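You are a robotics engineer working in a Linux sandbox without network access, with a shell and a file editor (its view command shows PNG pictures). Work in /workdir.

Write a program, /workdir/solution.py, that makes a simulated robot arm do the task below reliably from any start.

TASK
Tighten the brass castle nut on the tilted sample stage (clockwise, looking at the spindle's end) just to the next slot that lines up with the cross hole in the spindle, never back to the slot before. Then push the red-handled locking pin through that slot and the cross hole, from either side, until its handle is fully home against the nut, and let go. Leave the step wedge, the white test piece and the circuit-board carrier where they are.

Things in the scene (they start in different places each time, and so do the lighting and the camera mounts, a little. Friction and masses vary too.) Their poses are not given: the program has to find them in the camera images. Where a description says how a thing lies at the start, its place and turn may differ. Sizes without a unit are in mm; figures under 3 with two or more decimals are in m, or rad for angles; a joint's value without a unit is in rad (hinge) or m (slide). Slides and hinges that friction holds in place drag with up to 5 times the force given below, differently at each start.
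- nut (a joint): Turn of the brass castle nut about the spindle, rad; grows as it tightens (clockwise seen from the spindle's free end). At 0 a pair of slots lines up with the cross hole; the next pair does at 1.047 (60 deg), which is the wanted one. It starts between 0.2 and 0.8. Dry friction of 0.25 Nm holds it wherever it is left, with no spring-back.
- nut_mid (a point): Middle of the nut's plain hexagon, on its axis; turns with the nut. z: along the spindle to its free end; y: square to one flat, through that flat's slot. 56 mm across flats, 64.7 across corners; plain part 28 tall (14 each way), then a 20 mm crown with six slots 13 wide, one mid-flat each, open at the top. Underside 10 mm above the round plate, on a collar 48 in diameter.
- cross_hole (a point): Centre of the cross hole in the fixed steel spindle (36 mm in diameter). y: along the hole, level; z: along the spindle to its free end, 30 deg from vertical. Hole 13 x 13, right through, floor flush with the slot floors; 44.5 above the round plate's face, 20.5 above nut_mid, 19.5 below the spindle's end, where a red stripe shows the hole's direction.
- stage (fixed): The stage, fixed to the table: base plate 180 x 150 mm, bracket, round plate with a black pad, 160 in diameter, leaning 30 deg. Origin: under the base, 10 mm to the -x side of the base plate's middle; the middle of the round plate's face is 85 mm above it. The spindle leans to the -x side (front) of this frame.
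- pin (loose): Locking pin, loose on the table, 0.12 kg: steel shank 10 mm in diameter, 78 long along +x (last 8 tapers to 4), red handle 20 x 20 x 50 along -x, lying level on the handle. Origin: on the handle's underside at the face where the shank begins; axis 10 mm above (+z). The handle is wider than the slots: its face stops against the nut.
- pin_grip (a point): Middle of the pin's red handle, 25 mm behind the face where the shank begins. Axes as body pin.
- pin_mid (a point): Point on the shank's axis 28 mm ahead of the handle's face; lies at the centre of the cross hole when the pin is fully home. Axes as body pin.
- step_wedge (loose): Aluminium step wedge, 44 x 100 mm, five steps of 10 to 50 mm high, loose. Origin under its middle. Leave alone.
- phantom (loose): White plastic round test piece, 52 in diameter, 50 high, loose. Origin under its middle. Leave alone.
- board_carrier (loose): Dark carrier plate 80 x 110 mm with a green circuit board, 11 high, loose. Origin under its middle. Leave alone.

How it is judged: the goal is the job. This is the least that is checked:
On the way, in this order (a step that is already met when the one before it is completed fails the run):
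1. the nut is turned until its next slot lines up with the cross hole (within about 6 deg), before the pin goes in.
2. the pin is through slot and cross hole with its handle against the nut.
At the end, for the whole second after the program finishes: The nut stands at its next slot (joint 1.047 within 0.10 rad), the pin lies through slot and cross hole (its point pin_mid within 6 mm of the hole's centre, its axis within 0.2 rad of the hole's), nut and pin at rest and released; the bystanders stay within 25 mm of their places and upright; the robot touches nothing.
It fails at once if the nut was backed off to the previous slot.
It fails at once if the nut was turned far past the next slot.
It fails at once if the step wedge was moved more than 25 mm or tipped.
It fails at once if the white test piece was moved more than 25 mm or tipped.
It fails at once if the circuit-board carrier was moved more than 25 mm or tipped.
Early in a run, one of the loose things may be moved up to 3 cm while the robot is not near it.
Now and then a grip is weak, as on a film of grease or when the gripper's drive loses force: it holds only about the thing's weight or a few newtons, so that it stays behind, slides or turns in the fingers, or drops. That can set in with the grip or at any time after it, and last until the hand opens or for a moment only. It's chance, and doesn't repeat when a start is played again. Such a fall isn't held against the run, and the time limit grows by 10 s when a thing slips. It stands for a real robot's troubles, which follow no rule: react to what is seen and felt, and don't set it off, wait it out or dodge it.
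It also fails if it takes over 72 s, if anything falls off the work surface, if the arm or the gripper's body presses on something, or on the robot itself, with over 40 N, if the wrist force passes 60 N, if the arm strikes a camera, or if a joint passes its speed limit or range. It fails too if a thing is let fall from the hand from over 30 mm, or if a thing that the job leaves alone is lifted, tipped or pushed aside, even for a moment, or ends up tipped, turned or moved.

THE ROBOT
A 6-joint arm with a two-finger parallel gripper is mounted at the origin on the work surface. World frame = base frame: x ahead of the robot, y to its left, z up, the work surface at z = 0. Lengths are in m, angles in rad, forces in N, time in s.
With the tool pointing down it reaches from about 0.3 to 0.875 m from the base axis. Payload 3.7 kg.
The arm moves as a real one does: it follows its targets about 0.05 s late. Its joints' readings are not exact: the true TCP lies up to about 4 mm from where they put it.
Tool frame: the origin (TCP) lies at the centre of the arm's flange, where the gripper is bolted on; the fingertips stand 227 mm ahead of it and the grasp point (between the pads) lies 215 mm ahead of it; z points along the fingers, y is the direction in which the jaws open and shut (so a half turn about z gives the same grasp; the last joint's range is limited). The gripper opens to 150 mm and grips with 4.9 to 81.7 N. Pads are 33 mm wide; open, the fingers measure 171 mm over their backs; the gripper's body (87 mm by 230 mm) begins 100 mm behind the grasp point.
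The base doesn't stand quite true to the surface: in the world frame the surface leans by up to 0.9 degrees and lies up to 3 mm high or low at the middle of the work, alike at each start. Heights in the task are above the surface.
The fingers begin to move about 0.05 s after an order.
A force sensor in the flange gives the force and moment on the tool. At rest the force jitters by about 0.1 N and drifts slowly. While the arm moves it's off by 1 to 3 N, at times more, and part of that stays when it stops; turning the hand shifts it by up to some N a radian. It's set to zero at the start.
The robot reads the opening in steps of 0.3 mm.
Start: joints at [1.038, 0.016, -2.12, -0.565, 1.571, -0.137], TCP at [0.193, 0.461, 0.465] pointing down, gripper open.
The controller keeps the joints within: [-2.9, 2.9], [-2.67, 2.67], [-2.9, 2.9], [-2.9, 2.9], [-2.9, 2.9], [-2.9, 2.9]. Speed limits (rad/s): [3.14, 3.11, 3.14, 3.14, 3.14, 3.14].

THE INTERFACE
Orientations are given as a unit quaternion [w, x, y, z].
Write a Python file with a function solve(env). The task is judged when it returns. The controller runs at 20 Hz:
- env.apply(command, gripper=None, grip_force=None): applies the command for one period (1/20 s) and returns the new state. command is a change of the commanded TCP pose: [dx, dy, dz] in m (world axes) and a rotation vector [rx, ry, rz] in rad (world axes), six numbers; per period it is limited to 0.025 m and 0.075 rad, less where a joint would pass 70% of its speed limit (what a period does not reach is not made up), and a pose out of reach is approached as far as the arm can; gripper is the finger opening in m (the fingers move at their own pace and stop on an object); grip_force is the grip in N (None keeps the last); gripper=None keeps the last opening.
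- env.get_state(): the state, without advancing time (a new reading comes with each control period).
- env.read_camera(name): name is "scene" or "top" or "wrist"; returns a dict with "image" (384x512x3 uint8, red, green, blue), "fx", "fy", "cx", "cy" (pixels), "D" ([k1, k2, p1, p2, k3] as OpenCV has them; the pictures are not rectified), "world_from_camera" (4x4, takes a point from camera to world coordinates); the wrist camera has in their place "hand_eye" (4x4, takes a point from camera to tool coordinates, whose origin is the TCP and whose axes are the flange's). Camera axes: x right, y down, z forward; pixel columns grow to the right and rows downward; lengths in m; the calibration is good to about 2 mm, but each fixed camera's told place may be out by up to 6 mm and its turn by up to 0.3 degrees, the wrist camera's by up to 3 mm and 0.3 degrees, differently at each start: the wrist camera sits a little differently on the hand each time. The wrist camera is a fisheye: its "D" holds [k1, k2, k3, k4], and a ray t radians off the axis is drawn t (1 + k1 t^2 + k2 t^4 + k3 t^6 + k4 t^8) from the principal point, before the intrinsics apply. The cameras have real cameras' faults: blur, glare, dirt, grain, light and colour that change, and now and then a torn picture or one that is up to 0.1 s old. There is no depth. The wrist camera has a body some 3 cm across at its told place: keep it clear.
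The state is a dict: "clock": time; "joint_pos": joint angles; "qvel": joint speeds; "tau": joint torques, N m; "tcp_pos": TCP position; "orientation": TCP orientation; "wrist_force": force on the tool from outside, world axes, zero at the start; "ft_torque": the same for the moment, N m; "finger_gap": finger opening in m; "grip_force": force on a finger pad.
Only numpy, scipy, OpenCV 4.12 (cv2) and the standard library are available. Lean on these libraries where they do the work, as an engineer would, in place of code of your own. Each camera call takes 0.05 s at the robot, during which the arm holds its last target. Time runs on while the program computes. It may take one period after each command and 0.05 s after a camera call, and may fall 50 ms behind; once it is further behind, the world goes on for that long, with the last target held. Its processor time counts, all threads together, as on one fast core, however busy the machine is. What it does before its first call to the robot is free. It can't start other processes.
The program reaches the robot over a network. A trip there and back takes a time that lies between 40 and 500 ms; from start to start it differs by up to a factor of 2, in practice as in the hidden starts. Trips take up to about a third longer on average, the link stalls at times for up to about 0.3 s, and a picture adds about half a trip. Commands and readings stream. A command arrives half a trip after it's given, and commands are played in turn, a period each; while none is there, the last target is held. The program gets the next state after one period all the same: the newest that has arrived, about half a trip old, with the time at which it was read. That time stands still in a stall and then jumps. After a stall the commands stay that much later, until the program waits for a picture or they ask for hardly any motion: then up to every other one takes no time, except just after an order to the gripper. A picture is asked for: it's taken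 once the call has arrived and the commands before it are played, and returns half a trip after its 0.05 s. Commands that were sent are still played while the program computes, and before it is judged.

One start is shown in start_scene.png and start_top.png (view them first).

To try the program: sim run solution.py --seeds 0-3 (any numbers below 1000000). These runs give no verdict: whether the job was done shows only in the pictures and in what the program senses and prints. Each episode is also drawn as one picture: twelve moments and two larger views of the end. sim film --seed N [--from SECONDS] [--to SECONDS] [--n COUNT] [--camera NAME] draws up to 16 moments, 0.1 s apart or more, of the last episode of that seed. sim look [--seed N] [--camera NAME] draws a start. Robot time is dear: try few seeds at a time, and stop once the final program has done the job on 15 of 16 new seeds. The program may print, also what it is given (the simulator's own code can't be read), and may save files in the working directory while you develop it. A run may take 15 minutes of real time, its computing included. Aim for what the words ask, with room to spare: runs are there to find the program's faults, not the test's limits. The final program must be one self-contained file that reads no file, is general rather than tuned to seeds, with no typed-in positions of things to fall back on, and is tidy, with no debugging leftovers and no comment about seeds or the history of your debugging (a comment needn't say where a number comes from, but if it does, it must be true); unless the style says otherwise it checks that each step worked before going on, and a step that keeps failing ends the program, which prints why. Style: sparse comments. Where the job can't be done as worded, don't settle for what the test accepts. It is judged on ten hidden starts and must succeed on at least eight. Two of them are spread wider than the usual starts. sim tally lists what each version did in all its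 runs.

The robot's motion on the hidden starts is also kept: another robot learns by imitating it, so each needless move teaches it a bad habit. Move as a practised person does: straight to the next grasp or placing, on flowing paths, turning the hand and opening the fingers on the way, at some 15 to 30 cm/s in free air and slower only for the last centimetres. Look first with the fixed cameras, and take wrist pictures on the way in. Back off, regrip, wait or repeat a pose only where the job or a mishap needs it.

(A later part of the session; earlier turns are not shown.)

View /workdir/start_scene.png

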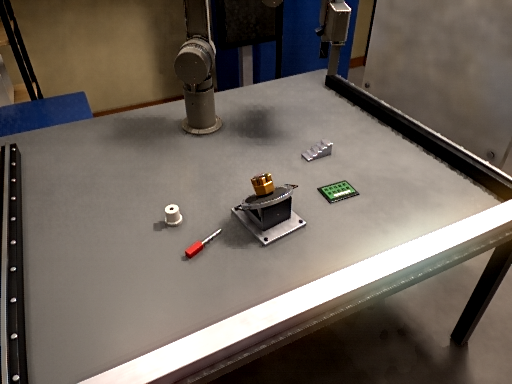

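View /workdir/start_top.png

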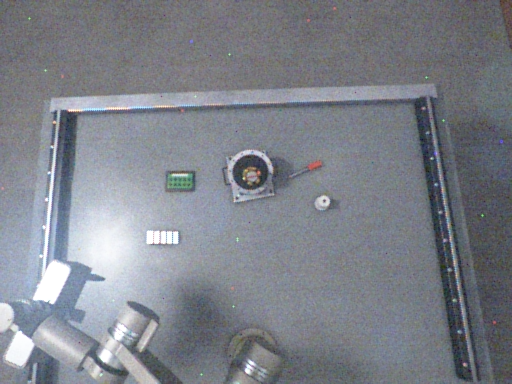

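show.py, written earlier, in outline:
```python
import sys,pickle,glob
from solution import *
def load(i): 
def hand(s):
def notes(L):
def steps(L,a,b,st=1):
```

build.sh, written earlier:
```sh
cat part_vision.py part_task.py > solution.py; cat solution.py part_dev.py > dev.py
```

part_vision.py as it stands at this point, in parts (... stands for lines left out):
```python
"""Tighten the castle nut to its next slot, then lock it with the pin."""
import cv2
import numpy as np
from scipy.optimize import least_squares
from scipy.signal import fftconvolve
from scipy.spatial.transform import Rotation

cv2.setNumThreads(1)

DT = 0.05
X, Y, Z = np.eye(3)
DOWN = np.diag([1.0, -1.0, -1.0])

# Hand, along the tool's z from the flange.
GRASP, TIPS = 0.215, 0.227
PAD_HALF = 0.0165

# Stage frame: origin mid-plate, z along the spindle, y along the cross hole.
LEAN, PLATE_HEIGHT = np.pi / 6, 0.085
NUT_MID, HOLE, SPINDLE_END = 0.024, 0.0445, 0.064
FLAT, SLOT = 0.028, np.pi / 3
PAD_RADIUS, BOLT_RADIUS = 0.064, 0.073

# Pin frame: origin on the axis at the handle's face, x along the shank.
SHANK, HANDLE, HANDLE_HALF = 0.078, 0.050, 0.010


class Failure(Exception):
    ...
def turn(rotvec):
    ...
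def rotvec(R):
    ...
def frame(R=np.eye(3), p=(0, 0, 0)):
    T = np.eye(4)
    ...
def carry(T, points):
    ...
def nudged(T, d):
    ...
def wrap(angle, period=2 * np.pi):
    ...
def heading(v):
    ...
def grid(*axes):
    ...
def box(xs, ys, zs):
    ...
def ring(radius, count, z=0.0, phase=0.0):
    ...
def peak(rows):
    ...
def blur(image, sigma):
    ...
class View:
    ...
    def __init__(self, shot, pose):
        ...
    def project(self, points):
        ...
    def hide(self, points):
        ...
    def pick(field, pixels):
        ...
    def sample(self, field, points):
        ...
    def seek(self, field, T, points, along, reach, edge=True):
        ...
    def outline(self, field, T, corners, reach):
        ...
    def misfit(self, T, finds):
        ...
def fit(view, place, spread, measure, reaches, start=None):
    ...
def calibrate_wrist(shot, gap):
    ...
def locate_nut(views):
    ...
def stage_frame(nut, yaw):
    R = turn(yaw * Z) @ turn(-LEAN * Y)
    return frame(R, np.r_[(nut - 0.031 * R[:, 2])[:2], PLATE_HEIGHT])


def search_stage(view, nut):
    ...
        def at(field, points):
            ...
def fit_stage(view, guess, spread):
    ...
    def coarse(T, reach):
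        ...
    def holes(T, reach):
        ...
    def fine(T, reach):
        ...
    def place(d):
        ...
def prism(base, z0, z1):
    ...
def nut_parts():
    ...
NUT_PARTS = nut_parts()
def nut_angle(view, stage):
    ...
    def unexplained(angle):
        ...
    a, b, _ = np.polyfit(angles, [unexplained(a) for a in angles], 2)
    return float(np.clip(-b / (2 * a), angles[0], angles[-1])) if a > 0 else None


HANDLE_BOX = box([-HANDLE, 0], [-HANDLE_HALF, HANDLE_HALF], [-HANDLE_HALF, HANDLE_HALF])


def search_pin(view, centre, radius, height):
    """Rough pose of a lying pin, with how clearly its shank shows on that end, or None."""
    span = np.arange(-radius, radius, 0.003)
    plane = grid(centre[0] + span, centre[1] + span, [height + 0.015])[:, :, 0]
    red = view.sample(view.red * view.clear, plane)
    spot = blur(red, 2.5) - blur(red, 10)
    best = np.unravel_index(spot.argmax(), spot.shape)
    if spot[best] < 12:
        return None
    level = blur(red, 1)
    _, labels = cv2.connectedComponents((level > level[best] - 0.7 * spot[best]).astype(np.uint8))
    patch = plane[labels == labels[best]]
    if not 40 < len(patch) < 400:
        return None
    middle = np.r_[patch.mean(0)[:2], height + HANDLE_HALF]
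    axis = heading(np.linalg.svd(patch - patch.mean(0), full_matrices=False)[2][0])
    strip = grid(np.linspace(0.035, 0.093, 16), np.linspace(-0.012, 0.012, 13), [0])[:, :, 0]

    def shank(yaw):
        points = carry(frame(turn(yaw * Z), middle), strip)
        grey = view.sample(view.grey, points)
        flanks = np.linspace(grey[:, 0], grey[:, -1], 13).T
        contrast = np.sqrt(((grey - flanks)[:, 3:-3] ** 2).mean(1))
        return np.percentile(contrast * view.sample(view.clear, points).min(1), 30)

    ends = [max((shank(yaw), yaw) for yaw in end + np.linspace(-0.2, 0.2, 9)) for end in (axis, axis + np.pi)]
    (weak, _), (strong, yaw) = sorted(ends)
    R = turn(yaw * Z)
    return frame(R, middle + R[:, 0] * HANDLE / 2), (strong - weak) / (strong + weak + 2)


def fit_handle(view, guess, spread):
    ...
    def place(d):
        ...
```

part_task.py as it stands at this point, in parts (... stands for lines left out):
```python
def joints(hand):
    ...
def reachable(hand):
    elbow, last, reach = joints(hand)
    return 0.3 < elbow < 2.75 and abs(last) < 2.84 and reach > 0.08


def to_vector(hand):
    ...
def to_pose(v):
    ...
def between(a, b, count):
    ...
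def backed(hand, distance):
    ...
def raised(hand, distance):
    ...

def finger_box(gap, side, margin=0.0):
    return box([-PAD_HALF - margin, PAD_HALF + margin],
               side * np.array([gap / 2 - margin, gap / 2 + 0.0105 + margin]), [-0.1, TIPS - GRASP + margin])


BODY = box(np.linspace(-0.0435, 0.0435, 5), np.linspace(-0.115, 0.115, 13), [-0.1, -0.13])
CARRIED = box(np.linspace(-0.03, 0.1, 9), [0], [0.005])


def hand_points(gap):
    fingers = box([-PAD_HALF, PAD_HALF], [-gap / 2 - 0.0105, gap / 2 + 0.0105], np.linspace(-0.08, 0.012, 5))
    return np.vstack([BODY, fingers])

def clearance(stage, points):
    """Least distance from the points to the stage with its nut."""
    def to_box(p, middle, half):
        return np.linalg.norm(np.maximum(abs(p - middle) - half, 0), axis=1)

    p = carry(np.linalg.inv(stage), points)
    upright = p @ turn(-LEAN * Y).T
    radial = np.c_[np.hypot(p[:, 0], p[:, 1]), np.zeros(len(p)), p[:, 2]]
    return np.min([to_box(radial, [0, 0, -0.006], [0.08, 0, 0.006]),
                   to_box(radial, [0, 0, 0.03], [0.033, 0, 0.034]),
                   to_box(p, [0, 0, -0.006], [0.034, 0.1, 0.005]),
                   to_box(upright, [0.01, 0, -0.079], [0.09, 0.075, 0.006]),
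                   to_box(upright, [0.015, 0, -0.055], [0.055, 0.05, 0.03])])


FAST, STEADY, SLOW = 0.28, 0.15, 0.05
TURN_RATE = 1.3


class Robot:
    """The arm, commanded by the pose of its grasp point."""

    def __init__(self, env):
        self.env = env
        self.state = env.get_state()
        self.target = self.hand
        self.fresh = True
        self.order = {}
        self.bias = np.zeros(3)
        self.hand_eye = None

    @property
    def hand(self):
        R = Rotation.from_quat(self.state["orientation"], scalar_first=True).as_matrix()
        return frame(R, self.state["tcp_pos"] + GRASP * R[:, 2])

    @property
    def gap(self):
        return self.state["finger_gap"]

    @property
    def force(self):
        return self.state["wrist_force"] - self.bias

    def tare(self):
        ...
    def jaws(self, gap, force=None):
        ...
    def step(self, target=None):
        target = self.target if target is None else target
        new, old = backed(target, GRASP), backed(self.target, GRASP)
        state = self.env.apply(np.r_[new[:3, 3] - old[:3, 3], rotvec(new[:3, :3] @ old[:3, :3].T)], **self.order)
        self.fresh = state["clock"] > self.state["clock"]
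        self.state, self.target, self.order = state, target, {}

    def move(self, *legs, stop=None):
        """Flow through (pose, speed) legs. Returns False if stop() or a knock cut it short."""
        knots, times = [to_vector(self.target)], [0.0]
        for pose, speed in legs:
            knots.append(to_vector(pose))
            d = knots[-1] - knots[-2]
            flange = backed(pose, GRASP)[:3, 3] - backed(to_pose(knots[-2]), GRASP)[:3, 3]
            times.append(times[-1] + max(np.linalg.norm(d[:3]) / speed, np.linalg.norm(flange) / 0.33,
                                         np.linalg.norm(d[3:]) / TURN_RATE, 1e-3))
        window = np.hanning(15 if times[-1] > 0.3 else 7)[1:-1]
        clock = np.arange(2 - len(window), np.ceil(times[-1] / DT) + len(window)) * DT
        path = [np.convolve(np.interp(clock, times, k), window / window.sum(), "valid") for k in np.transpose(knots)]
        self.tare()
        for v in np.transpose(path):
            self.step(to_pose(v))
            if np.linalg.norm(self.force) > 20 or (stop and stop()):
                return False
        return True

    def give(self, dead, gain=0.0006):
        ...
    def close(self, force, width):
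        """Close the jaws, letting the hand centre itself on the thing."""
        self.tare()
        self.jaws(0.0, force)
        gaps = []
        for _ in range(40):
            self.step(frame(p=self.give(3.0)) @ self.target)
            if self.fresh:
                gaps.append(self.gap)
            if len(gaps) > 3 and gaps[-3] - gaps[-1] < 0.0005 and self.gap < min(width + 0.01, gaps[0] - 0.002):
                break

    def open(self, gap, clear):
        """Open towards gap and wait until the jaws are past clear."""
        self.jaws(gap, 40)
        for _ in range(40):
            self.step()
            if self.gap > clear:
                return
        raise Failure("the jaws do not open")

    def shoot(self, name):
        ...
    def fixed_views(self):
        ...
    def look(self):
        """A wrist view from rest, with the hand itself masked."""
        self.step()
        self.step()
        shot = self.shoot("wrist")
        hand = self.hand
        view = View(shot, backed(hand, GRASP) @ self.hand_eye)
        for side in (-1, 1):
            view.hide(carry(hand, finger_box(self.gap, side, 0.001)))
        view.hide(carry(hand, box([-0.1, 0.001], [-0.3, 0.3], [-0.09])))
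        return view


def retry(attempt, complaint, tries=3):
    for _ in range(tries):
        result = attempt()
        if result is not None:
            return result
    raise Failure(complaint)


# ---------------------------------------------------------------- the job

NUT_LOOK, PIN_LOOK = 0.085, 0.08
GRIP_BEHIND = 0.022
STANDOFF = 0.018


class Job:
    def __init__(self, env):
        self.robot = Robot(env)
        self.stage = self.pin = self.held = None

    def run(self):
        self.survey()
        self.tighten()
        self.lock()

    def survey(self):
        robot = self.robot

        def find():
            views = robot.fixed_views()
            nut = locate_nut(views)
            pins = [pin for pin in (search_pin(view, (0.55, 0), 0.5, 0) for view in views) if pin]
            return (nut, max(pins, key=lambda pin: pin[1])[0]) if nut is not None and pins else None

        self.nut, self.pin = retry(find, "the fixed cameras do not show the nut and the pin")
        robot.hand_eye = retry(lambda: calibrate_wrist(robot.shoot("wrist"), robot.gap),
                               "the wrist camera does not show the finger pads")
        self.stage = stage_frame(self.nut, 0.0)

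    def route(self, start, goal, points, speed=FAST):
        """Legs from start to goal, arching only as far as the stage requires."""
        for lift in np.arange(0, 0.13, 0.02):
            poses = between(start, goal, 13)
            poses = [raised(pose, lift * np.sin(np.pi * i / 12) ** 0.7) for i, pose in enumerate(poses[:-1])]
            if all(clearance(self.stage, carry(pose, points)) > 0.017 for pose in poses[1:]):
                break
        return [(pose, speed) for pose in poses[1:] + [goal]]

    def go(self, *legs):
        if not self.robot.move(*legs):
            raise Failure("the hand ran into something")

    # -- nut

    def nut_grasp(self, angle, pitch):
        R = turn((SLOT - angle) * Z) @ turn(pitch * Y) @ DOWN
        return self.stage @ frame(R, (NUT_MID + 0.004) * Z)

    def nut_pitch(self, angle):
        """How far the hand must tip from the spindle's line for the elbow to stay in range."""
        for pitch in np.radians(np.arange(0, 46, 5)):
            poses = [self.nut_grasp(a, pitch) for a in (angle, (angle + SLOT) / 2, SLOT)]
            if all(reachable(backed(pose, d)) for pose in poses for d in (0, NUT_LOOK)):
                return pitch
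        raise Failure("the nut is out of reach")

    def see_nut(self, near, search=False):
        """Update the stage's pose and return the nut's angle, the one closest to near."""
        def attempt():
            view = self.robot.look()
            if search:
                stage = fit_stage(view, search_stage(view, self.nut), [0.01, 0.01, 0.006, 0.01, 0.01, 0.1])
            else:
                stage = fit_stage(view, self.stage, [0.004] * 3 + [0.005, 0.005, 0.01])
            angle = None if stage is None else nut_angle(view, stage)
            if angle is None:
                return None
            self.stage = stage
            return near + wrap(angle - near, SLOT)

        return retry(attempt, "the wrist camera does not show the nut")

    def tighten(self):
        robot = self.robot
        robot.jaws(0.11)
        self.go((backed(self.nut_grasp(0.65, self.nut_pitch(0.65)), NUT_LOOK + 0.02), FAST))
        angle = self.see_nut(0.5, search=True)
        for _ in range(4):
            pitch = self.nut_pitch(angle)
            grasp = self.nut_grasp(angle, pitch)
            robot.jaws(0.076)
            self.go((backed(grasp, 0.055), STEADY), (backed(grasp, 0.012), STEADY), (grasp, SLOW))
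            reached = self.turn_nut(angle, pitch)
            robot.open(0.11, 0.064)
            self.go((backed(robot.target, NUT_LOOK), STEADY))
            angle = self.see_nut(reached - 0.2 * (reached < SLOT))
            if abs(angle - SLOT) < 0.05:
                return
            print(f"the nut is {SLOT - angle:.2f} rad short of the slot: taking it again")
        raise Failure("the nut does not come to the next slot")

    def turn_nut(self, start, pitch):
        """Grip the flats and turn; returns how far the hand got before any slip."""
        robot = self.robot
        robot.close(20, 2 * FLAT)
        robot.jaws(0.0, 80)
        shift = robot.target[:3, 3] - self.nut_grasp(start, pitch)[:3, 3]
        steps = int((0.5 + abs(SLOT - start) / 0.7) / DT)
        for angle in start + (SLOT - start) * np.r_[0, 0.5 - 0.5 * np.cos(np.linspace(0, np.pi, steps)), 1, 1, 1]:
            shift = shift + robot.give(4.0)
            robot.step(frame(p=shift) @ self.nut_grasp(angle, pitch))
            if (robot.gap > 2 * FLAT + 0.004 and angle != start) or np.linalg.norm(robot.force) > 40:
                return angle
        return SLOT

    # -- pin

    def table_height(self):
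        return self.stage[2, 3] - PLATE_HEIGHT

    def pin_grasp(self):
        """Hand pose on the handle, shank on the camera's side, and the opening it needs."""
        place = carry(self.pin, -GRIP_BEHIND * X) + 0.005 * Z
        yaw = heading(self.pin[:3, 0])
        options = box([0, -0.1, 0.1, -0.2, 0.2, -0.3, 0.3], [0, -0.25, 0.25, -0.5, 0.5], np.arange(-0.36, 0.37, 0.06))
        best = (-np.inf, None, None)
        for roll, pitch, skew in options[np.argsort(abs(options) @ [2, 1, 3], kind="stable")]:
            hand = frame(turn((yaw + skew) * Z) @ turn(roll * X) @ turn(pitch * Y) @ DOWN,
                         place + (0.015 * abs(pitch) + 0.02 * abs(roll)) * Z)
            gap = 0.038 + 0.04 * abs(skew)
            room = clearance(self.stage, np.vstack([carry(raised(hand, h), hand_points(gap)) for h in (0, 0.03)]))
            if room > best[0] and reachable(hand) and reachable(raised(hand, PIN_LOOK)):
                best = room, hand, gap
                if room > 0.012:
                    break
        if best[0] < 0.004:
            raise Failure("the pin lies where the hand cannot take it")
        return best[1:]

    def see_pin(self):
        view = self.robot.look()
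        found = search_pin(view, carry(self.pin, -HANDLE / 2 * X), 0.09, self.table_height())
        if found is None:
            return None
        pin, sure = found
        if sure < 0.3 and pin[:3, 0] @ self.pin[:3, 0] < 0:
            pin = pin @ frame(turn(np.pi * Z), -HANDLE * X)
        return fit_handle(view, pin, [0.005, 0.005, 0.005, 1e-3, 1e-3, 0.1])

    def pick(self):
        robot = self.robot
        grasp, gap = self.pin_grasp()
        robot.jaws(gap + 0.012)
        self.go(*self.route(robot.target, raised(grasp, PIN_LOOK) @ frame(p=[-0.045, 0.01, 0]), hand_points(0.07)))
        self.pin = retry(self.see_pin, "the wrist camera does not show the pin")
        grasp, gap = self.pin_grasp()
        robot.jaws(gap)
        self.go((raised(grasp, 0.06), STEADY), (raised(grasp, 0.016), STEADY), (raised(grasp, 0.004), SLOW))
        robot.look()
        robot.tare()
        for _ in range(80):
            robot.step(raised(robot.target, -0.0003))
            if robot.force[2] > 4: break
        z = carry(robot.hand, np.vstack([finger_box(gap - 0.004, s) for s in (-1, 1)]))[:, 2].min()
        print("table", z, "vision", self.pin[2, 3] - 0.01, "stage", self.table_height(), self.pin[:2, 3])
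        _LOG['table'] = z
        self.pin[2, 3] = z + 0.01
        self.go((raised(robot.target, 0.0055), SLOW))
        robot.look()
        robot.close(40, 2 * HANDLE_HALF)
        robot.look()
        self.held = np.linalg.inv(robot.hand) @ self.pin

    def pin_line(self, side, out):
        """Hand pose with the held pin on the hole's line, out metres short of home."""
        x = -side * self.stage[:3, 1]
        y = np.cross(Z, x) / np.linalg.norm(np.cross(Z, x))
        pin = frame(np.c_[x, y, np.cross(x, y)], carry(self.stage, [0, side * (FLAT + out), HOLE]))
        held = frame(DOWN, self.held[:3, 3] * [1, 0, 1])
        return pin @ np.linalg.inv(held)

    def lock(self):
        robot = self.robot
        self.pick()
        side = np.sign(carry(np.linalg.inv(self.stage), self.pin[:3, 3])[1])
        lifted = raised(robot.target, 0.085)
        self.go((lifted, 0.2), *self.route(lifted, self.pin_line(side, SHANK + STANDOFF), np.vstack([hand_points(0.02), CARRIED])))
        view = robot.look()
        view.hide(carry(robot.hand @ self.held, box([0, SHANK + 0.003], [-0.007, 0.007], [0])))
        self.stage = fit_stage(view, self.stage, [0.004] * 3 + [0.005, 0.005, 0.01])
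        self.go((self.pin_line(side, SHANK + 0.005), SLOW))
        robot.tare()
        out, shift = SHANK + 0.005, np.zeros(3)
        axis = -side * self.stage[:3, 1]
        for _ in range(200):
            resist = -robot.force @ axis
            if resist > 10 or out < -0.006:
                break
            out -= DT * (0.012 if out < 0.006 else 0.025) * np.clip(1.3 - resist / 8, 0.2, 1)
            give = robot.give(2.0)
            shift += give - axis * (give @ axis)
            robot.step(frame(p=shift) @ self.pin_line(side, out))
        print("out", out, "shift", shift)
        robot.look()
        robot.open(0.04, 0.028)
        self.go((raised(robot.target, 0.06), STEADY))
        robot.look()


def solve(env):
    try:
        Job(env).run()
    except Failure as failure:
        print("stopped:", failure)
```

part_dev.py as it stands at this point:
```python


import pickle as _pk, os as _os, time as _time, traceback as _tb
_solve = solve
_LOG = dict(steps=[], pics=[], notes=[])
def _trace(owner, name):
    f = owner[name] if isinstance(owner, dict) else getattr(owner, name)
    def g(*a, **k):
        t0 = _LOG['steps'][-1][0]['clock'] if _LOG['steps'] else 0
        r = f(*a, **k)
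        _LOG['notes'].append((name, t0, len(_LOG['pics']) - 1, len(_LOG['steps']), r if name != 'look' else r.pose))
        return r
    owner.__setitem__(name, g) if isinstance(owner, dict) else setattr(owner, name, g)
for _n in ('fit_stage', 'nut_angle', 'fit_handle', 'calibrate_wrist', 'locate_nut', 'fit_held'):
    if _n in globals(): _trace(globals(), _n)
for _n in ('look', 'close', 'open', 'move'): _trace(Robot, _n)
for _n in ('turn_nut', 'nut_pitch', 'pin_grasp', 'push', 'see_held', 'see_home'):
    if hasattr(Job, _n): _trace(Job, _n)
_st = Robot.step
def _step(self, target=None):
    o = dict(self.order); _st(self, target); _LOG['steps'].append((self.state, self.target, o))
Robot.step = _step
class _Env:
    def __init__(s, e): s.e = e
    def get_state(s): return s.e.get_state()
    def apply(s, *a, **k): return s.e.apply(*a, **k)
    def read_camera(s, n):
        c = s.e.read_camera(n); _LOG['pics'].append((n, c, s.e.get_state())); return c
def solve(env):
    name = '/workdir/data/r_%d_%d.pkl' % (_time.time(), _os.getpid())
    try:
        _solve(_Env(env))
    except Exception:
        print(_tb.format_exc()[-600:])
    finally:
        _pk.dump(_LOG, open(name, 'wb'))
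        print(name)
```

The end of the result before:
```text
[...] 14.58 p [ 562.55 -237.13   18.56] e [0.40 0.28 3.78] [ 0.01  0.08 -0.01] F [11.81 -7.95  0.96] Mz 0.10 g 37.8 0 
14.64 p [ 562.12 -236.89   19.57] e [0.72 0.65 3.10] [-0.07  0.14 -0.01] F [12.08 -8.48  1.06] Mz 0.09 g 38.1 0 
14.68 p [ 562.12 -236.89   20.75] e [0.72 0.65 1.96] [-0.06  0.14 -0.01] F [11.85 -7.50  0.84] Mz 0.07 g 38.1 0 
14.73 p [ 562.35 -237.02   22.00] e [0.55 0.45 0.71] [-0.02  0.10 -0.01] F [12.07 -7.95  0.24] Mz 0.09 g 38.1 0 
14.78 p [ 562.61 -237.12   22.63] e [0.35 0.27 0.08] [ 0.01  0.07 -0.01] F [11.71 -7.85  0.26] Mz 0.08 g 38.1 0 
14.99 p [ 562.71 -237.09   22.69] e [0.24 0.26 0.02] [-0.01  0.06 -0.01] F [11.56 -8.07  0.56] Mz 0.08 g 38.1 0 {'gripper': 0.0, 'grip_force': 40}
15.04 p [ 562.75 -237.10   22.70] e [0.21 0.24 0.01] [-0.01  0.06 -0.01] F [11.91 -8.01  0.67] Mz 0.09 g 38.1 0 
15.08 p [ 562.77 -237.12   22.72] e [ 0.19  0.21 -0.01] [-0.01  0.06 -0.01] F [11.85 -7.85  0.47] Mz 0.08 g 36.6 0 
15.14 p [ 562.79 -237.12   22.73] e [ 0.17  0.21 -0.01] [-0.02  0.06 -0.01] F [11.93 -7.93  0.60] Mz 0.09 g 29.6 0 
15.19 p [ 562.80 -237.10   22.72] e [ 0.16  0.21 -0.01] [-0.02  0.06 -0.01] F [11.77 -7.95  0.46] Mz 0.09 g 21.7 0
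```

```bash
cd /workdir; cat > t7.py <<'E'
from show import *
A=np.array([[1,.563,-.237],[1,.457,-.201],[1,.416,.320],[1,.398,-.309]]);z=np.array([6.354,5.64,-.331,6.963])
x=np.linalg.lstsq(A,z,rcond=None)[0];print(x,A@x-z)
rim=ring(PAD_RADIUS,36);stripe=box([0],np.linspace(-.013,.013,8),[SPINDLE_END]);bolts=ring(BOLT_RADIUS,12,phase=np.pi/12)
base=box([-.068,.088],[-.063,.063],[-.073])@turn(-LEAN*Y)
for i in range(-4,0):
    L=load(i);S=[n[4] for n in L['notes'] if n[0]=='fit_stage'][1]
    looks=[m for m in L['notes'] if m[0]=='look'];D=[]
    for m in [looks[k] for k in(0,1,-3,-2,-1)]:
        v=View(L['pics'][m[2]][1],m[4]);T=fit_stage(v,S,[.004]*3+[.01]*3)
        if T is None: continue
        spots=blur(v.grey,3)-blur(v.grey,1);ridge=blur(v.red,1.2)-blur(v.red,4)
        D.append((v,T,np.vstack([v.seek(spots,T,bolts,d,2,edge=False) for d in(X,Y)]),v.seek(v.grey,T,rim,np.cross(rim,Z),2),v.seek(ridge,T,stripe,Y,3,edge=False)))
    def f(p):
        r=[]
        for k,(v,T,b,e,s) in enumerate(D):
            T=nudged(T,np.r_[p[6+3*k:9+3*k],p[3:6]])
            e=e.copy();e[:,:2]*=1+p[0];e[:,2]+=p[1];s=s.copy();s[:,2]+=p[2]
            r+=[v.misfit(T,q) for q in(b,e,s)]
        return np.concatenate(r)*1e-3
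    r=least_squares(f,np.zeros(6+3*len(D)),loss='cauchy',f_scale=.0004)
    print('padR',64*(1+r.x[0]),'padz,stripez',r.x[1:3]*1e3,np.median(abs(r.fun))*1e3)
    for v,T,*_ in D: print('   ',T[:3,3]*1e3,np.degrees(rotvec(T[:3,:3]@turn(LEAN*Y))),'%.2f'%(T[2,3]*1e3-85-x@[1,*T[:2,3]]),'%.0f'%(np.linalg.norm(v.pose[:3,3]-T[:3,3])*1e3))
E
python3 t7.py
```

```text
[  2.75   1.47 -11.57] [-0.04  0.11 -0.01 -0.06]
padR 64.42927597394473 padz,stripez [-0.27  1.29] 0.08610732559083306
    [536.71 -32.00  86.67] [ -0.41  -0.13 -16.56] -2.23 336
    [536.60 -31.31  86.13] [ -0.57  -0.20 -16.61] -2.76 317
    [536.98 -31.85  86.30] [ -0.87  -0.12 -16.71] -2.60 255
    [536.53 -32.45  87.61] [ -0.81  -0.03 -16.67] -1.30 244
    [536.28 -32.58  87.48] [ -0.65  -0.01 -16.63] -1.43 303
padR 64.74849237516948 padz,stripez [-0.76  0.91] 0.08580160272384497
    [580.10  50.57  86.28] [-0.46  0.27 15.51] -1.73 334
    [579.97  50.72  85.36] [-0.72  0.16 15.42] -2.66 318
    [580.25  50.82  85.21] [-0.78  0.07 15.36] -2.80 255
    [580.15  50.14  87.02] [-1.22  0.04 15.13] -1.00 244
    [580.29  49.79  86.58] [-0.93  0.14 15.31] -1.44 304
padR 64.74542895318937 padz,stripez [-0.47  0.29] 0.09460902916276116
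    [461.05 -97.24  88.82] [ -0.32  -0.07 -14.21] -0.73 333
    [460.78 -96.99  88.68] [ -0.37   0.10 -14.19] -0.87 316
    [460.07 -96.15  89.75] [  0.07  -0.04 -14.07] 0.22 251
    [460.58 -96.19  89.24] [ -0.21   0.53 -14.16] -0.30 243
    [460.66 -96.25  89.40] [ -0.11   0.06 -14.19] -0.14 303
padR 64.71883593828635 padz,stripez [-0.55 -0.23] 0.08444049506157617
    [591.24 -82.94  87.50] [-0.27  0.15  2.87] -2.07 331
    [591.12 -82.57  87.52] [-0.29  0.15  2.88] -2.05 317
    [591.58 -82.26  87.71] [-0.85  0.23  2.89] -1.86 255
    [591.36 -83.09  88.26] [-0.65  0.08  2.80] -1.32 244
    [591.28 -83.35  88.01] [-0.41  0.07  2.90] -1.57 303
```

```bash
cd /workdir; cp solution.py probe2.py; cat >> probe2.py <<'E'

def solve(env):
    r=Robot(env); r.jaws(0.038)
    for x,y in ((.45,.42),(.76,.27),(.76,-.27)):
        z=.00275+.0015*x-.0116*y
        P=lambda h: frame(turn(np.arctan2(y,x)*Z)@DOWN,[x,y,z+.012+h])
        r.move((raised(r.target,.2-r.target[2,3]),.25),(P(.2),.28),(P(.03),.25),(P(.005),.05)); r.step(); r.step(); r.tare()
        for _ in range(60):
            r.step(raised(r.target,-.0003))
            if r.force[2]>4: break
        print(x,y,'%.2f'%((carry(r.hand, np.vstack([finger_box(.034, s) for s in (-1, 1)]))[:, 2].min()-z)*1e3))
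        r.move((P(.02),.1))
E
sim run probe2.py --seeds 4-5
```

```text
seed 4: stopped at 12.61 s: the arm or the gripper's body pressed on something with over 40 N (gripper body/arm wrist3 on nut_c6) (12.61 s)
  peaks (forces smoothed over 0.04 s; joint_speed as a share of its limit): {'wrist_N': 43.63, 'joint_speed': 0.23}
  printed:
    0.45 0.42 0.19
    0.76 0.27 -1.97
    0.76 -0.27 -8.22
seed 5: ran (17.16 s)
  peaks (forces smoothed over 0.04 s; joint_speed as a share of its limit): {'wrist_N': 26.64, 'joint_speed': 0.24}
  printed:
    0.45 0.42 0.20
    0.76 0.27 -0.03
    0.76 -0.27 0.11
seed 4 drawn, picture: /workdir/pics/film_21_4.png
seed 5 drawn, picture: /workdir/pics/film_21_5.png
2 run
```

View /workdir/pics/film_21_4.png

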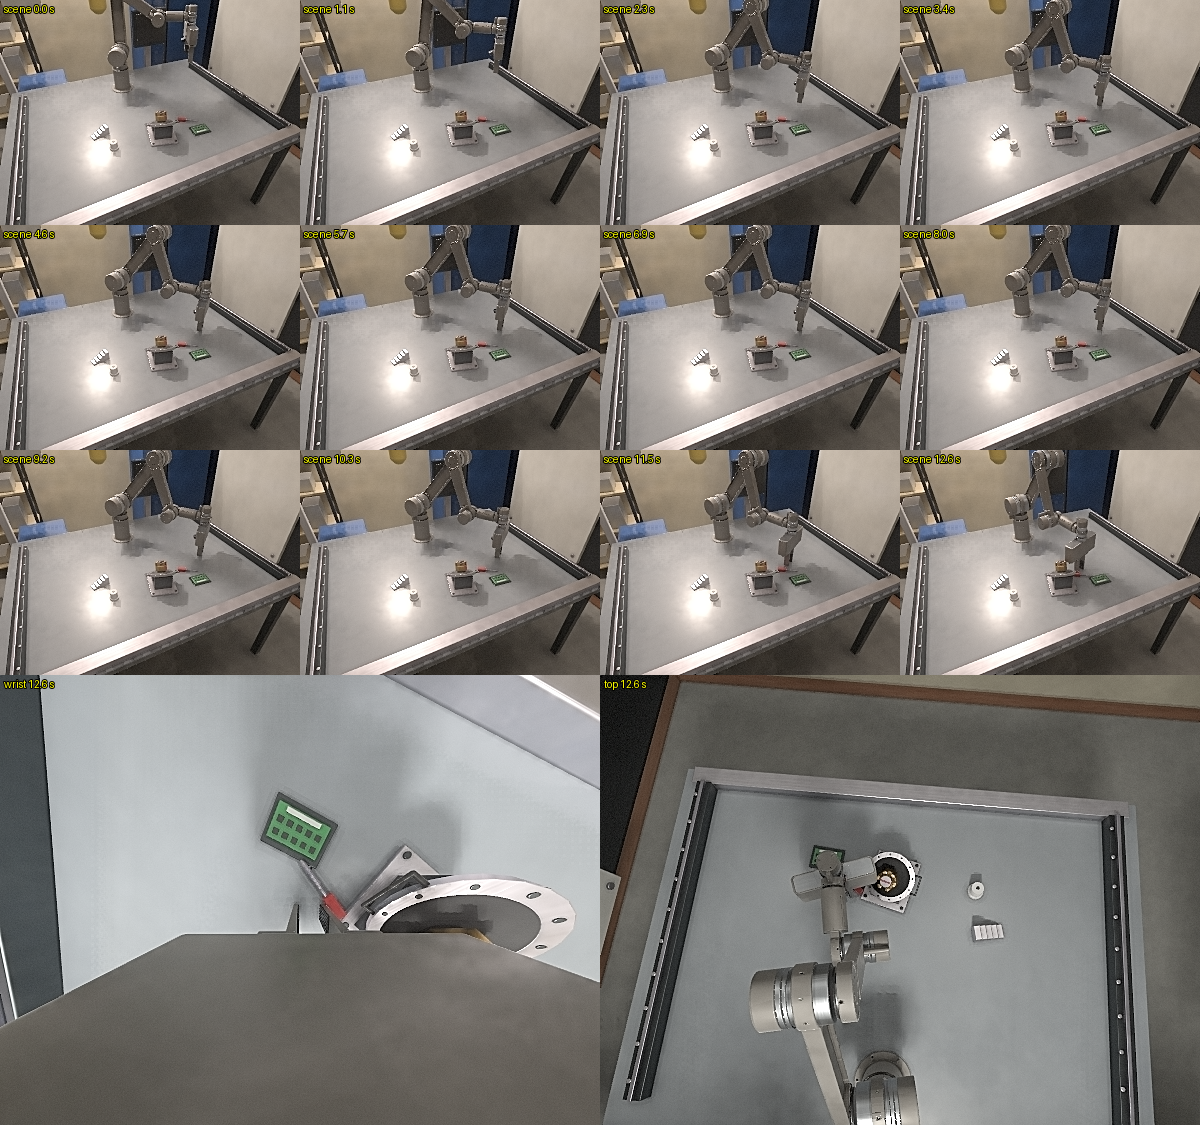

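```bash
cd /workdir; python3 - <<'E'
s=open('part_vision.py').read()
s=s.replace("from scipy.signal import fftconvolve\n","")
s=s.replace("0.064, 0.073","0.064, 0.0725")
s=s.replace("""# Stage frame: origin""","""# The work surface in the base frame, calibrated by touch: height at the base, slope in x and y.
SURFACE_HEIGHT, SURFACE_SLOPE = 0.00275, np.array([0.0015, -0.0116])

# Stage frame: origin""")
s=s.replace('''def wrap(''','''def on_surface(place, yaw, height):
    """Frame square to the work surface, at a height above it."""
    R = turn([SURFACE_SLOPE[1], -SURFACE_SLOPE[0], 0]) @ turn(yaw * Z)
    return frame(R, [place[0], place[1], SURFACE_HEIGHT + SURFACE_SLOPE @ place[:2] + height])


def wrap(''')
s=s.replace('''    R = turn(yaw * Z) @ turn(-LEAN * Y)
    return frame(R, np.r_[(nut - 0.031 * R[:, 2])[:2], PLATE_HEIGHT])''','''    return on_surface(nut, yaw, PLATE_HEIGHT) @ frame(turn(-LEAN * Y), 0.0155 * X)''')
s=s.replace("[0.112])","[0.115])")
s=s.replace('''def search_pin(view, centre, radius, height):''','''def search_pin(view, centre, radius):''')
s=s.replace("[height + 0.015]","[0.018]")
s=s.replace("    middle = np.r_[patch.mean(0)[:2], height + HANDLE_HALF]\n","    middle = patch.mean(0)\n")
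s=s.replace("carry(frame(turn(yaw * Z), middle), strip)","carry(on_surface(middle, yaw, HANDLE_HALF), strip)")
s=s.replace('''    R = turn(yaw * Z)
    return frame(R, middle + R[:, 0] * HANDLE / 2), (strong - weak) / (strong + weak + 2)''','''    pin = on_surface(middle, yaw, HANDLE_HALF) @ frame(p=HANDLE / 2 * X)
    return pin, (strong - weak) / (strong + weak + 2)''')
s+='''

def slide_of_handle(view, pin):
    """How far the handle lies ahead of where pin puts it, or None if it is not on that line."""
    xs = np.arange(-0.11, 0.04, 0.001)
    top = carry(pin, grid(xs, np.linspace(-0.006, 0.006, 7), [HANDLE_HALF])[:, :, 0])
    clear = view.sample(view.clear, top) > 0.99
    seen = clear.sum(1) > 1
    red = np.nan_to_num(np.ma.median(np.ma.array(view.sample(view.red, top), mask=~clear), 1).filled(0))
    floor, level = np.percentile(red[seen], (10, 92)) if seen.any() else (0, 0)
    if level - floor < 15:
        return None
    red = seen * np.clip((red - floor) / (level - floor) - 0.35, -0.35, 0.35)
    slide = xs[np.convolve(red, np.ones(52), "full")[:len(xs)].argmax()] - 0.003
    found = fit_handle(view, pin @ frame(p=slide * X), [0.005, 0.002, 1e-4, 1e-3, 1e-3, 0.02])
    return None if found is None else (found[:3, 3] - pin[:3, 3]) @ pin[:3, 0]


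def shank_length(view, pin):
    """Where the shank seems to end, against the black pad; less than SHANK if it sags."""
    xs = np.arange(0.056, 0.092, 0.0005)
    grey = view.sample(view.grey, carry(pin, grid(xs, np.linspace(-0.009, 0.009, 19), [0])[:, :, 0]))
    flanks = np.linspace(grey[:, 0], grey[:, -1], 19).T
    contrast = np.sqrt(((grey - flanks)[:, 6:-6] ** 2).mean(1))
    shown = contrast / (contrast + 0.3 * np.percentile(contrast, 90) + 1)
    drop = np.convolve(shown, np.r_[-np.ones(8), np.ones(8)] / 8, "valid")
    return xs[drop.argmax() + 8] if drop.max() > 0.15 else 0.0
'''
open('part_vision.py','w').write(s)

s=open('part_task.py').read()
a=s.index("    def move(self");b=s.index("    def give(")
s=s[:a]+'''    def move(self, *legs, knock=15, carrying=False):
        """Flow through (pose, speed) legs. Returns False if a knock or a lost pin cut it short."""
        knots, times = [to_vector(self.target)], [0.0]
        for pose, speed in legs:
            knots.append(to_vector(pose))
            d = knots[-1] - knots[-2]
            flange = backed(pose, GRASP)[:3, 3] - backed(to_pose(knots[-2]), GRASP)[:3, 3]
            times.append(times[-1] + max(np.linalg.norm(d[:3]) / speed, np.linalg.norm(flange) / 0.33,
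                                         np.linalg.norm(d[3:]) / TURN_RATE, 1e-3))
        window = np.hanning(15 if times[-1] > 0.3 else 7)[1:-1]
        clock = np.arange(2 - len(window), np.ceil(times[-1] / DT) + len(window)) * DT
        path = [np.convolve(np.interp(clock, times, k), window / window.sum(), "valid")
                for k in np.transpose(knots)]
        limit = knock + np.linalg.norm(self.force)
        for v in np.transpose(path):
            self.step(to_pose(v))
            load = np.linalg.norm(self.force)
            if load > limit:
                self.relax()
                return False
            if carrying and self.empty:
                return False
            if load < 5:
                self.bias = self.bias + 0.25 * self.force  # the sensor's zero wanders as the hand turns
        return True

    def relax(self):
        """Take the load off: aim for where the hand is."""
        for _ in range(3):
            offset = self.hand[:3, 3] - self.target[:3, 3]
            self.step(frame(p=offset * min(1, 0.02 / max(np.linalg.norm(offset), 1e-6))) @ self.target)
            if np.linalg.norm(offset) < 0.02:
                return

'''+s[b:]
s=s.replace('''    @property
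    def force(self):''','''    @property
    def empty(self):
        return self.gap < 0.015

    @property
    def force(self):''')
s=s.replace('''    def open(self, gap, clear):
        """Open towards gap and wait until the jaws are past clear."""
        self.jaws(gap, 40)
        for _ in range(40):''','''    def release(self, gap):
        """Open towards gap and wait until the jaws are clear of what they held."""
        clear = min(self.gap + 0.006, gap - 0.001)
        self.jaws(gap, 40)
        for _ in range(40):''')
s=s.replace('''        """A wrist view from rest, with the hand itself masked."""
        self.step()
        self.step()
        shot = self.shoot("wrist")
''','''        """A wrist view from rest, with the hand itself masked."""
        self.step()
        self.step()
        shot = self.shoot("wrist")
''')
s=s.replace("        self.tare()\n        self.jaws(0.0, force)","        self.jaws(0.0, force)")
s=s.replace("abs(last) < 2.84","abs(last) < 2.86")
s=s[:s.index("# ---------------------------------------------------------------- the job")]
s+='''# ---------------------------------------------------------------- the job

NUT_LOOK, PIN_LOOK = 0.085, 0.08
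GRIP_BEHIND, GRIP_ABOVE = 0.022, 0.0065
STANDOFF = 0.016
NUT_HULL = np.vstack([ring(0.034, 12, z) for z in (0.010, SPINDLE_END)])
STAGE_SPREAD = [0.004] * 3 + [0.005, 0.005, 0.01]


class Job:
    def __init__(self, env):
        self.robot = Robot(env)
        self.stage = None
        self.pin = None  # where it was last seen lying
        self.held = None  # its pose in the hand

    def run(self):
        self.survey()
        self.tighten()
        self.lock()

    def survey(self):
        robot = self.robot

        def find():
            views = robot.fixed_views()
            nut = locate_nut(views)
            if nut is None:
                return None
            self.stage = stage_frame(nut, 0.0)
            return self.spot_pin(views)

        self.pin = retry(find, "the fixed cameras do not show the nut and the pin")
        robot.hand_eye = retry(lambda: calibrate_wrist(robot.shoot("wrist"), robot.gap),
                               "the wrist camera does not show the finger pads")

    def route(self, start, goal, points, arch=0.0):
        """Legs from start to goal, bowed up and outward only as far as stage and elbow require."""
        line = between(start, goal, 13)[1:-1]
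        bulge = np.sin(np.pi * np.arange(1, 12) / 12) ** 0.7
        outward = turn(heading(line[5][:3, 3]) * Z)[:, 0]

        def bowed(offset):
            return [frame(p=b * offset) @ pose for b, pose in zip(bulge, line)]

        for lift in arch + np.arange(0, 0.13, 0.02):
            if all(clearance(self.stage, carry(pose, points)) > 0.017 for pose in bowed(lift * Z)):
                break
        for out in np.arange(0, 0.09, 0.02):
            poses = bowed(lift * Z + out * outward)
            if all(joints(pose)[0] < 2.8 for pose in poses):
                break
        return [(pose, FAST) for pose in poses + [goal]]

    def go(self, *legs):
        if not self.robot.move(*legs):
            raise Failure("the hand ran into something")

    # -- nut

    def nut_grasp(self, angle, grip):
        pitch, flats = grip
        R = turn((flats - angle) * Z) @ turn(pitch * Y) @ DOWN
        return self.stage @ frame(R, (NUT_MID + 0.004) * Z)

    def nut_grip(self, angle):
        """The pair of flats, and the least tip from the spindle's line, that the elbow allows."""
        for flats in (SLOT, 0, 2 * SLOT):
            for pitch in np.radians(np.arange(0, 41, 5)):
                poses = [self.nut_grasp(a, (pitch, flats)) for a in (angle, (angle + SLOT) / 2, SLOT)]
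                if all(reachable(backed(pose, d)) for pose in poses for d in (0, NUT_LOOK)):
                    return pitch, flats
        raise Failure("the nut is out of reach")

    def see_nut(self, near, search=False):
        """Update the stage's pose and return the nut's angle, the one closest to near."""
        def attempt():
            view = self.robot.look()
            if search:
                guess = search_stage(view, carry(self.stage, 0.031 * Z))
                stage = fit_stage(view, guess, [0.01, 0.01, 0.004, 0.005, 0.005, 0.1])
            else:
                stage = fit_stage(view, self.stage, STAGE_SPREAD)
            angle = None if stage is None else nut_angle(view, stage)
            if angle is None:
                return None
            self.stage = stage
            return near + wrap(angle - near, SLOT)

        return retry(attempt, "the wrist camera does not show the nut", 4)

    def tighten(self):
        robot = self.robot
        robot.jaws(0.11)
        above = backed(self.nut_grasp(0.65, self.nut_grip(0.65)), NUT_LOOK + 0.015)
        self.go(*self.route(robot.target, above, hand_points(0.11)))
        angle = self.see_nut(SLOT / 2, search=True)
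        for _ in range(4):
            grip = self.nut_grip(angle)
            grasp = self.nut_grasp(angle, grip)
            robot.jaws(0.076)
            self.go((backed(grasp, 0.06), STEADY), (backed(grasp, 0.008), STEADY), (grasp, SLOW))
            reached = self.turn_nut(angle, grip)
            robot.release(0.11)
            self.go((backed(robot.target, NUT_LOOK), 0.2))
            angle = self.see_nut(reached - 0.2)
            if abs(angle - SLOT) < 0.05:
                return
            print(f"the nut is {SLOT - angle:.2f} rad short of the slot")
        raise Failure("the nut does not come to the next slot")

    def turn_nut(self, start, grip):
        """Grip the flats and turn; returns how far the hand got before any slip."""
        robot = self.robot
        robot.close(20, 2 * FLAT)
        robot.jaws(0.0, 80)
        shift = robot.target[:3, 3] - self.nut_grasp(start, grip)[:3, 3]
        steps = int((0.5 + abs(SLOT - start) / 0.8) / DT)
        for share in np.r_[0.5 - 0.5 * np.cos(np.linspace(0, np.pi, steps)), 1, 1]:
            angle = start + share * (SLOT - start)
            shift = shift + robot.give(4.0)
            robot.step(frame(p=shift) @ self.nut_grasp(angle, grip))
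            prised = robot.gap > 2 * FLAT + 0.004 and share > 0.1
            if prised or np.linalg.norm(robot.force) > 40:
                break
        return angle

    # -- finding and taking the pin

    def spot_pin(self, views, centre=(0.55, 0), radius=0.5):
        """Rough pose of the pin from the view that shows its shank best, or None."""
        for view in views:
            view.hide(carry(self.stage, NUT_HULL))
        pins = [pin for pin in (search_pin(view, centre, radius) for view in views) if pin]
        return max(pins, key=lambda pin: pin[1])[0] if pins else None

    def see_pin(self):
        view = self.robot.look()
        view.hide(carry(self.stage, NUT_HULL))
        found = search_pin(view, carry(self.pin, -HANDLE / 2 * X), 0.12)
        if found is None:
            return None
        pin, sure = found
        if sure < 0.25 and pin[:3, 0] @ self.pin[:3, 0] < 0:
            pin = pin @ frame(turn(np.pi * Z), -HANDLE * X)
        return fit_handle(view, pin, [0.005, 0.005, 1e-4, 1e-3, 1e-3, 0.1])

    def pin_grasp(self):
        """Hand pose on the handle, shank on the camera's side, and the opening it needs.

        The hand leans if its body would meet the stage, and skews if the last joint runs out."""
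        square = self.pin @ frame(DOWN, [-GRIP_BEHIND, 0, GRIP_ABOVE])
        options = box([0, -0.1, 0.1, -0.2, 0.2, -0.3, 0.3], [0, -0.2, 0.2, -0.4, 0.4], np.arange(-10, 11) * 0.04)
        travel = abs(wrap(joints(square)[1] + options[:, 2]) - self.robot.state["joint_pos"][5])
        best = (0.004, None, None)
        for roll, pitch, skew in options[np.argsort(abs(options) @ [2, 1, 3] + 0.2 * travel)]:
            hand = raised(square, 0.015 * abs(pitch) + 0.022 * abs(roll))
            hand = hand @ frame(turn(skew * Z) @ turn(roll * X) @ turn(pitch * Y))
            gap = 0.038 + 0.04 * abs(skew)
            room = clearance(self.stage, np.vstack([carry(raised(hand, h), hand_points(gap)) for h in (0, 0.03)]))
            if room > best[0] and reachable(hand) and reachable(raised(hand, PIN_LOOK)):
                best = room, hand, gap
                if room > 0.012:
                    break
        if best[1] is None:
            raise Failure("the pin lies where the hand cannot take it")
        return best[1:]

    def take_pin(self, fallen):
        """Grip the lying pin; returns whether it is held firmly."""
        robot = self.robot
        grasp, gap = self.pin_grasp()
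        robot.jaws(gap + 0.012)
        above = raised(grasp, PIN_LOOK) @ frame(p=[-0.035, 0, 0])
        if np.linalg.norm(above[:3, 3] - robot.target[:3, 3]) > 0.05:
            self.go(*self.route(robot.target, above, hand_points(0.07)))
        self.pin = retry(self.see_pin, "the wrist camera does not show the pin")
        grasp, gap = self.pin_grasp()
        robot.jaws(gap)
        last = (0.025, 0.02) if fallen else (0.008, 0.03)  # a fallen pin may lie on something
        legs = self.route(robot.target, raised(grasp, 0.06), hand_points(gap))
        if not robot.move(*[(pose, STEADY) for pose, _ in legs], (raised(grasp, last[0]), STEADY),
                          (grasp, last[1]), knock=8):
            self.go((raised(robot.target, 0.003), SLOW))
        robot.close(40, 2 * HANDLE_HALF)
        self.held = self.nominal_hold(np.linalg.inv(robot.target) @ self.pin)
        return abs(robot.gap - 2 * HANDLE_HALF) < 0.003 and robot.state["grip_force"] > 20

    @staticmethod
    def nominal_hold(pin):
        """The jaws centre and square the handle; its slide, height and pitch stay as they were."""
        return frame(turn(-np.arcsin(pin[2, 0]) * Y) @ DOWN, pin[:3, 3] * [1, 0, 1])

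    def let_go(self):
        robot = self.robot
        robot.release(0.04)
        self.go((raised(robot.target, PIN_LOOK), 0.2))

    def lay_down(self):
        """Put a pin that shifted in the jaws back, pivoting it level about its tip."""
        robot = self.robot
        rest = self.pin_grasp()[0]
        length = SHANK + GRIP_BEHIND
        arc = [frame(p=length * ((1 - np.cos(a)) * self.pin[:3, 0] + np.sin(a) * Z)) @ rest
               for a in np.linspace(np.pi / 2, 0, 9)]
        top = raised(arc[0], 0.04)
        robot.move(*self.route(robot.target, top, hand_points(0.02), 0.03), carrying=True)
        if robot.empty:
            return False
        robot.jaws(0.0, 10)
        robot.move(*[(pose, 0.08) for pose in arc[:-1]], (arc[-1], 0.03), knock=20)
        self.let_go()
        return True

    def find_fallen_pin(self):
        robot = self.robot
        robot.jaws(0.11)
        self.go((raised(robot.target, max(0.19 - robot.target[2, 3], 0.01)), 0.2))

        def find():
            pin = self.spot_pin([robot.look()], robot.hand[:3, 3], 0.25)
            return self.spot_pin(robot.fixed_views()) if pin is None else pin

        self.pin = find()
        if self.pin is None:
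            above = backed(self.nut_grasp(SLOT, self.nut_grip(SLOT)), 0.15)
            self.go(*self.route(robot.target, above, hand_points(0.11)))
            self.pin = retry(find, "the pin fell and is not in sight")

    # -- putting the pin in

    def pin_at(self, side, out):
        """The pin's pose on the hole's line, out short of home."""
        x = -side * self.stage[:3, 1]
        y = np.cross(Z, x) / np.linalg.norm(np.cross(Z, x))
        return frame(np.c_[x, y, np.cross(x, y)], carry(self.stage, [0, side * (FLAT + out), HOLE]))

    def hand_at(self, side, out):
        return self.pin_at(side, out) @ np.linalg.inv(self.held)

    def out_of(self, side, hand):
        return side * carry(np.linalg.inv(self.stage), (hand @ self.held)[:3, 3])[1] - FLAT

    def bring_pin(self):
        """Carry the pin to the quicker end of the hole; returns that side."""
        robot = self.robot
        lifted = raised(robot.target, 0.09)

        def effort(side):
            goal = self.hand_at(side, SHANK + STANDOFF)
            d = to_vector(goal) - to_vector(lifted)
            across = side * carry(np.linalg.inv(self.stage), lifted[:3, 3])[1] < 0
            return max(np.linalg.norm(d[:3]) / FAST, abs(d[5]) / TURN_RATE) + across + 9 * (not reachable(goal))

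        side = min((-1, 1), key=effort)
        points = np.vstack([hand_points(0.02), carry(self.held, PIN_AXIS)])
        legs = self.route(lifted, self.hand_at(side, SHANK + STANDOFF), points, 0.035)
        return side if robot.move((lifted, 0.2), *legs, carrying=True) else None

    def see_slide(self, view):
        """Update how far along the jaws the handle sits; returns whether it was seen."""
        view.hide(carry(self.stage, NUT_HULL))
        slide = slide_of_handle(view, self.robot.hand @ self.held)
        if slide is not None:
            self.held = self.held @ frame(p=slide * X)
        return slide is not None

    def check_aim(self):
        """Before the hole: refresh the stage's pose; returns whether the pin still sits well."""
        for _ in range(2):
            view = self.robot.look()
            view.hide(carry(self.robot.hand @ self.held, box([0, SHANK], [-0.007, 0.007], [0])))
            stage = fit_stage(view, self.stage, STAGE_SPREAD)
            if stage is not None:
                self.stage = stage
            if self.see_slide(view) and PAD_HALF + 0.002 < self.held[0, 3] < 0.04:
                if shank_length(view, self.robot.hand @ self.held) > SHANK - 0.003:
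                    return True
        return False

    def push(self, side, lift=0.0, wary=True):
        """Feed the pin along the hole, giving way sideways. Returns whether it felt firmly home."""
        robot = self.robot
        axis = -side * self.stage[:3, 1]
        out = self.out_of(side, robot.target)
        start, shift = to_vector(robot.target) - to_vector(self.hand_at(side, out)), np.zeros(3)
        dragging = 0
        for i in range(240):
            resist = -robot.force @ axis
            dragging = dragging + 1 if wary and resist > 3 and out > 0.005 else 0
            if resist > (7 if out < 0.005 else 12) or out < -0.003 or dragging > 6 or robot.empty:
                break
            speed = np.interp(out, [0.003, 0.012, 0.04, 0.06, SHANK, SHANK + 0.008],
                              [0.014, 0.05, 0.05, 0.03, 0.03, 0.05])
            out -= robot.fresh * DT * speed * min(1, (i + 1) / 4) * np.clip(1.3 - resist / 8, 0.2, 1)
            give = robot.give(2.0, 0.0008)
            shift += give - axis * (give @ axis)
            fade = max(0, 1 - (i + 1) / 7)
            goal = raised(self.hand_at(side, out), lift * (1 - fade))
            robot.step(frame(p=shift) @ to_pose(to_vector(goal) + fade * start))
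        robot.step()
        robot.step()
        firm = -robot.force @ axis > 5.5 and abs(self.out_of(side, robot.hand)) < 0.002
        robot.relax()
        return firm

    def insert(self, side):
        """Push the pin in far enough to stay; returns False with it still in the jaws, or lost."""
        robot = self.robot
        lift = 0.0
        for _ in range(3):
            if not self.check_aim():
                return False
            for wary in (True, False):
                before = self.held[0, 3]
                if self.push(side, lift, wary):
                    return True
                if not self.see_slide(robot.look()):
                    break
                if self.held[0, 3] < before - 0.002 or self.out_of(side, robot.hand) < 0.002:
                    break
                if wary and self.out_of(side, robot.hand) > SHANK - 0.014:
                    break
            out = self.out_of(side, robot.hand)
            if out < 0.04 and not robot.empty:
                return True
            print(f"the pin stopped {1000 * out:.0f} mm short")
            robot.move((raised(self.hand_at(side, SHANK + STANDOFF), lift), 0.08), carrying=True)
            if robot.empty:
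                return False
            # The slot is open at the top: a high tip meets the spindle, a low one the nut's flat.
            lift += 0.0035 if out > SHANK - 0.005 else -0.0035
        return False

    def seat(self, side):
        """Let go and see that the handle is home; if not, take it again and push on."""
        robot = self.robot
        for _ in range(4):
            robot.release(0.036)
            self.go((raised(robot.target, 0.06), STEADY))

            def gap_to_nut():
                view = robot.look()
                view.hide(carry(self.stage, NUT_HULL * [0.85, 0.85, 1]))
                slide = slide_of_handle(view, self.resting_pin(side, 0))
                return None if slide is None else -slide

            out = retry(gap_to_nut, "the pin is not in the hole")
            if out < 0.002:
                return
            print(f"the handle is {1000 * out:.0f} mm from the nut")
            self.held = frame(DOWN, [GRIP_BEHIND + 0.003, 0, 0.003])
            grasp = self.resting_pin(side, out) @ np.linalg.inv(self.held)
            self.go((raised(grasp, 0.035), STEADY), (grasp, 0.08))
            robot.close(40, 2 * HANDLE_HALF)
            self.push(side, wary=False)
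        raise Failure("the pin does not go home")

    def resting_pin(self, side, out):
        """Let go, the pin drops to the slot's floor and its handle sags by the play in the hole."""
        sag = 0.003 / min(0.046, SHANK - out - 0.006)
        return self.pin_at(side, 0) @ frame(turn(-sag * Y), -0.0015 * Z) @ frame(p=-out * X)

    def lock(self):
        robot = self.robot
        fallen = False
        for _ in range(4):
            if not self.take_pin(fallen):
                print("the grip on the pin is not firm")
                self.let_go()
                continue
            side = self.bring_pin()
            if side is not None and self.insert(side):
                return self.seat(side)
            print("the pin was lost" if robot.empty else "the pin shifted in the jaws")
            if robot.empty or not self.lay_down():
                fallen = True
                self.find_fallen_pin()
        raise Failure("the pin does not go into the hole")


def solve(env):
    try:
        Job(env).run()
    except Failure as failure:
        print("stopped:", failure)
'''
s=s.replace("CARRIED = box(np.linspace(-0.03, 0.1, 9), [0], [0.005])","PIN_AXIS = box(np.linspace(-HANDLE, SHANK, 9), [0], [-0.005])")
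open('part_task.py','w').write(s)
s=open('part_dev.py').read()
s=s.replace("'fit_held'","'slide_of_handle', 'shank_length'").replace("'open'","'release'").replace("'nut_pitch'","'nut_grip'").replace("'see_held', 'see_home'","'check_aim', 'bring_pin', 'take_pin', 'lay_down'")
open('part_dev.py','w').write(s)
E
sh build.sh
cat > t8.py <<'E'
from show import *
class E:
    def __init__(s,st): s.st=st
    def get_state(s): return s.st
for f in sorted(glob.glob('data/r_1799213937*')):
    L=load(f); looks=[m for m in L['notes'] if m[0]=='look']; he=[n[4] for n in L['notes'] if n[0]=='calibrate_wrist'][0]
    def V(k):
        m=looks[k];c,s=L['pics'][m[2]][1:];v=View(c,m[4]);H=hand(s)
        for side in (-1,1): v.hide(carry(H,finger_box(s['finger_gap'],side,.001)))
        v.hide(carry(H,box([-.1,.001],[-.3,.3],[-.09])));return v,H
    pin=[n[4] for n in L['notes'] if n[0]=='fit_handle'][0]
    v,H=V(2);p=search_pin(v,pin[:3,3],.12);pin=fit_handle(v,p[0],[.005,.005,1e-4,1e-3,1e-3,.1])
    v,H=V(5);j=Job(E(L['pics'][0][2]));held=j.nominal_hold(np.linalg.inv(H)@pin);print(p[1],held[:3,3]*1e3, slide_of_handle(v,H@held))
    v,H=V(-3);j.stage=fit_stage(v,[n[4] for n in L['notes'] if n[0]=='fit_stage'][-1],STAGE_SPREAD)
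    side=np.sign(carry(np.linalg.inv(j.stage),H[:3,3])[1])
    v.hide(carry(j.stage,NUT_HULL));s=slide_of_handle(v,H@held);print(' pre',s,shank_length(v,H@held@frame(p=s*X)))
    v,H=V(-2);v.hide(carry(j.stage,NUT_HULL));j.held=held;print(' in',slide_of_handle(v,H@held),j.out_of(side,H))
    v,H=V(-1);v.hide(carry(j.stage,NUT_HULL*[.85,.85,1]));print(' end',slide_of_handle(v,j.resting_pin(side,0)),[slide_of_handle(v,j.resting_pin(side,0)@frame(p=d*X)) for d in(.01,.035)])
E
python3 t8.py
```

```text
0.97120595 [22.06 -0.00  6.40] None
Traceback (most recent call last):
  File "/workdir/t8.py", line 16, in <module>
    v.hide(carry(j.stage,NUT_HULL));s=slide_of_handle(v,H@held);print(' pre',s,shank_length(v,H@held@frame(p=s*X)))
                                                                                                             ~^~
TypeError: unsupported operand type(s) for *: 'NoneType' and 'float'
```

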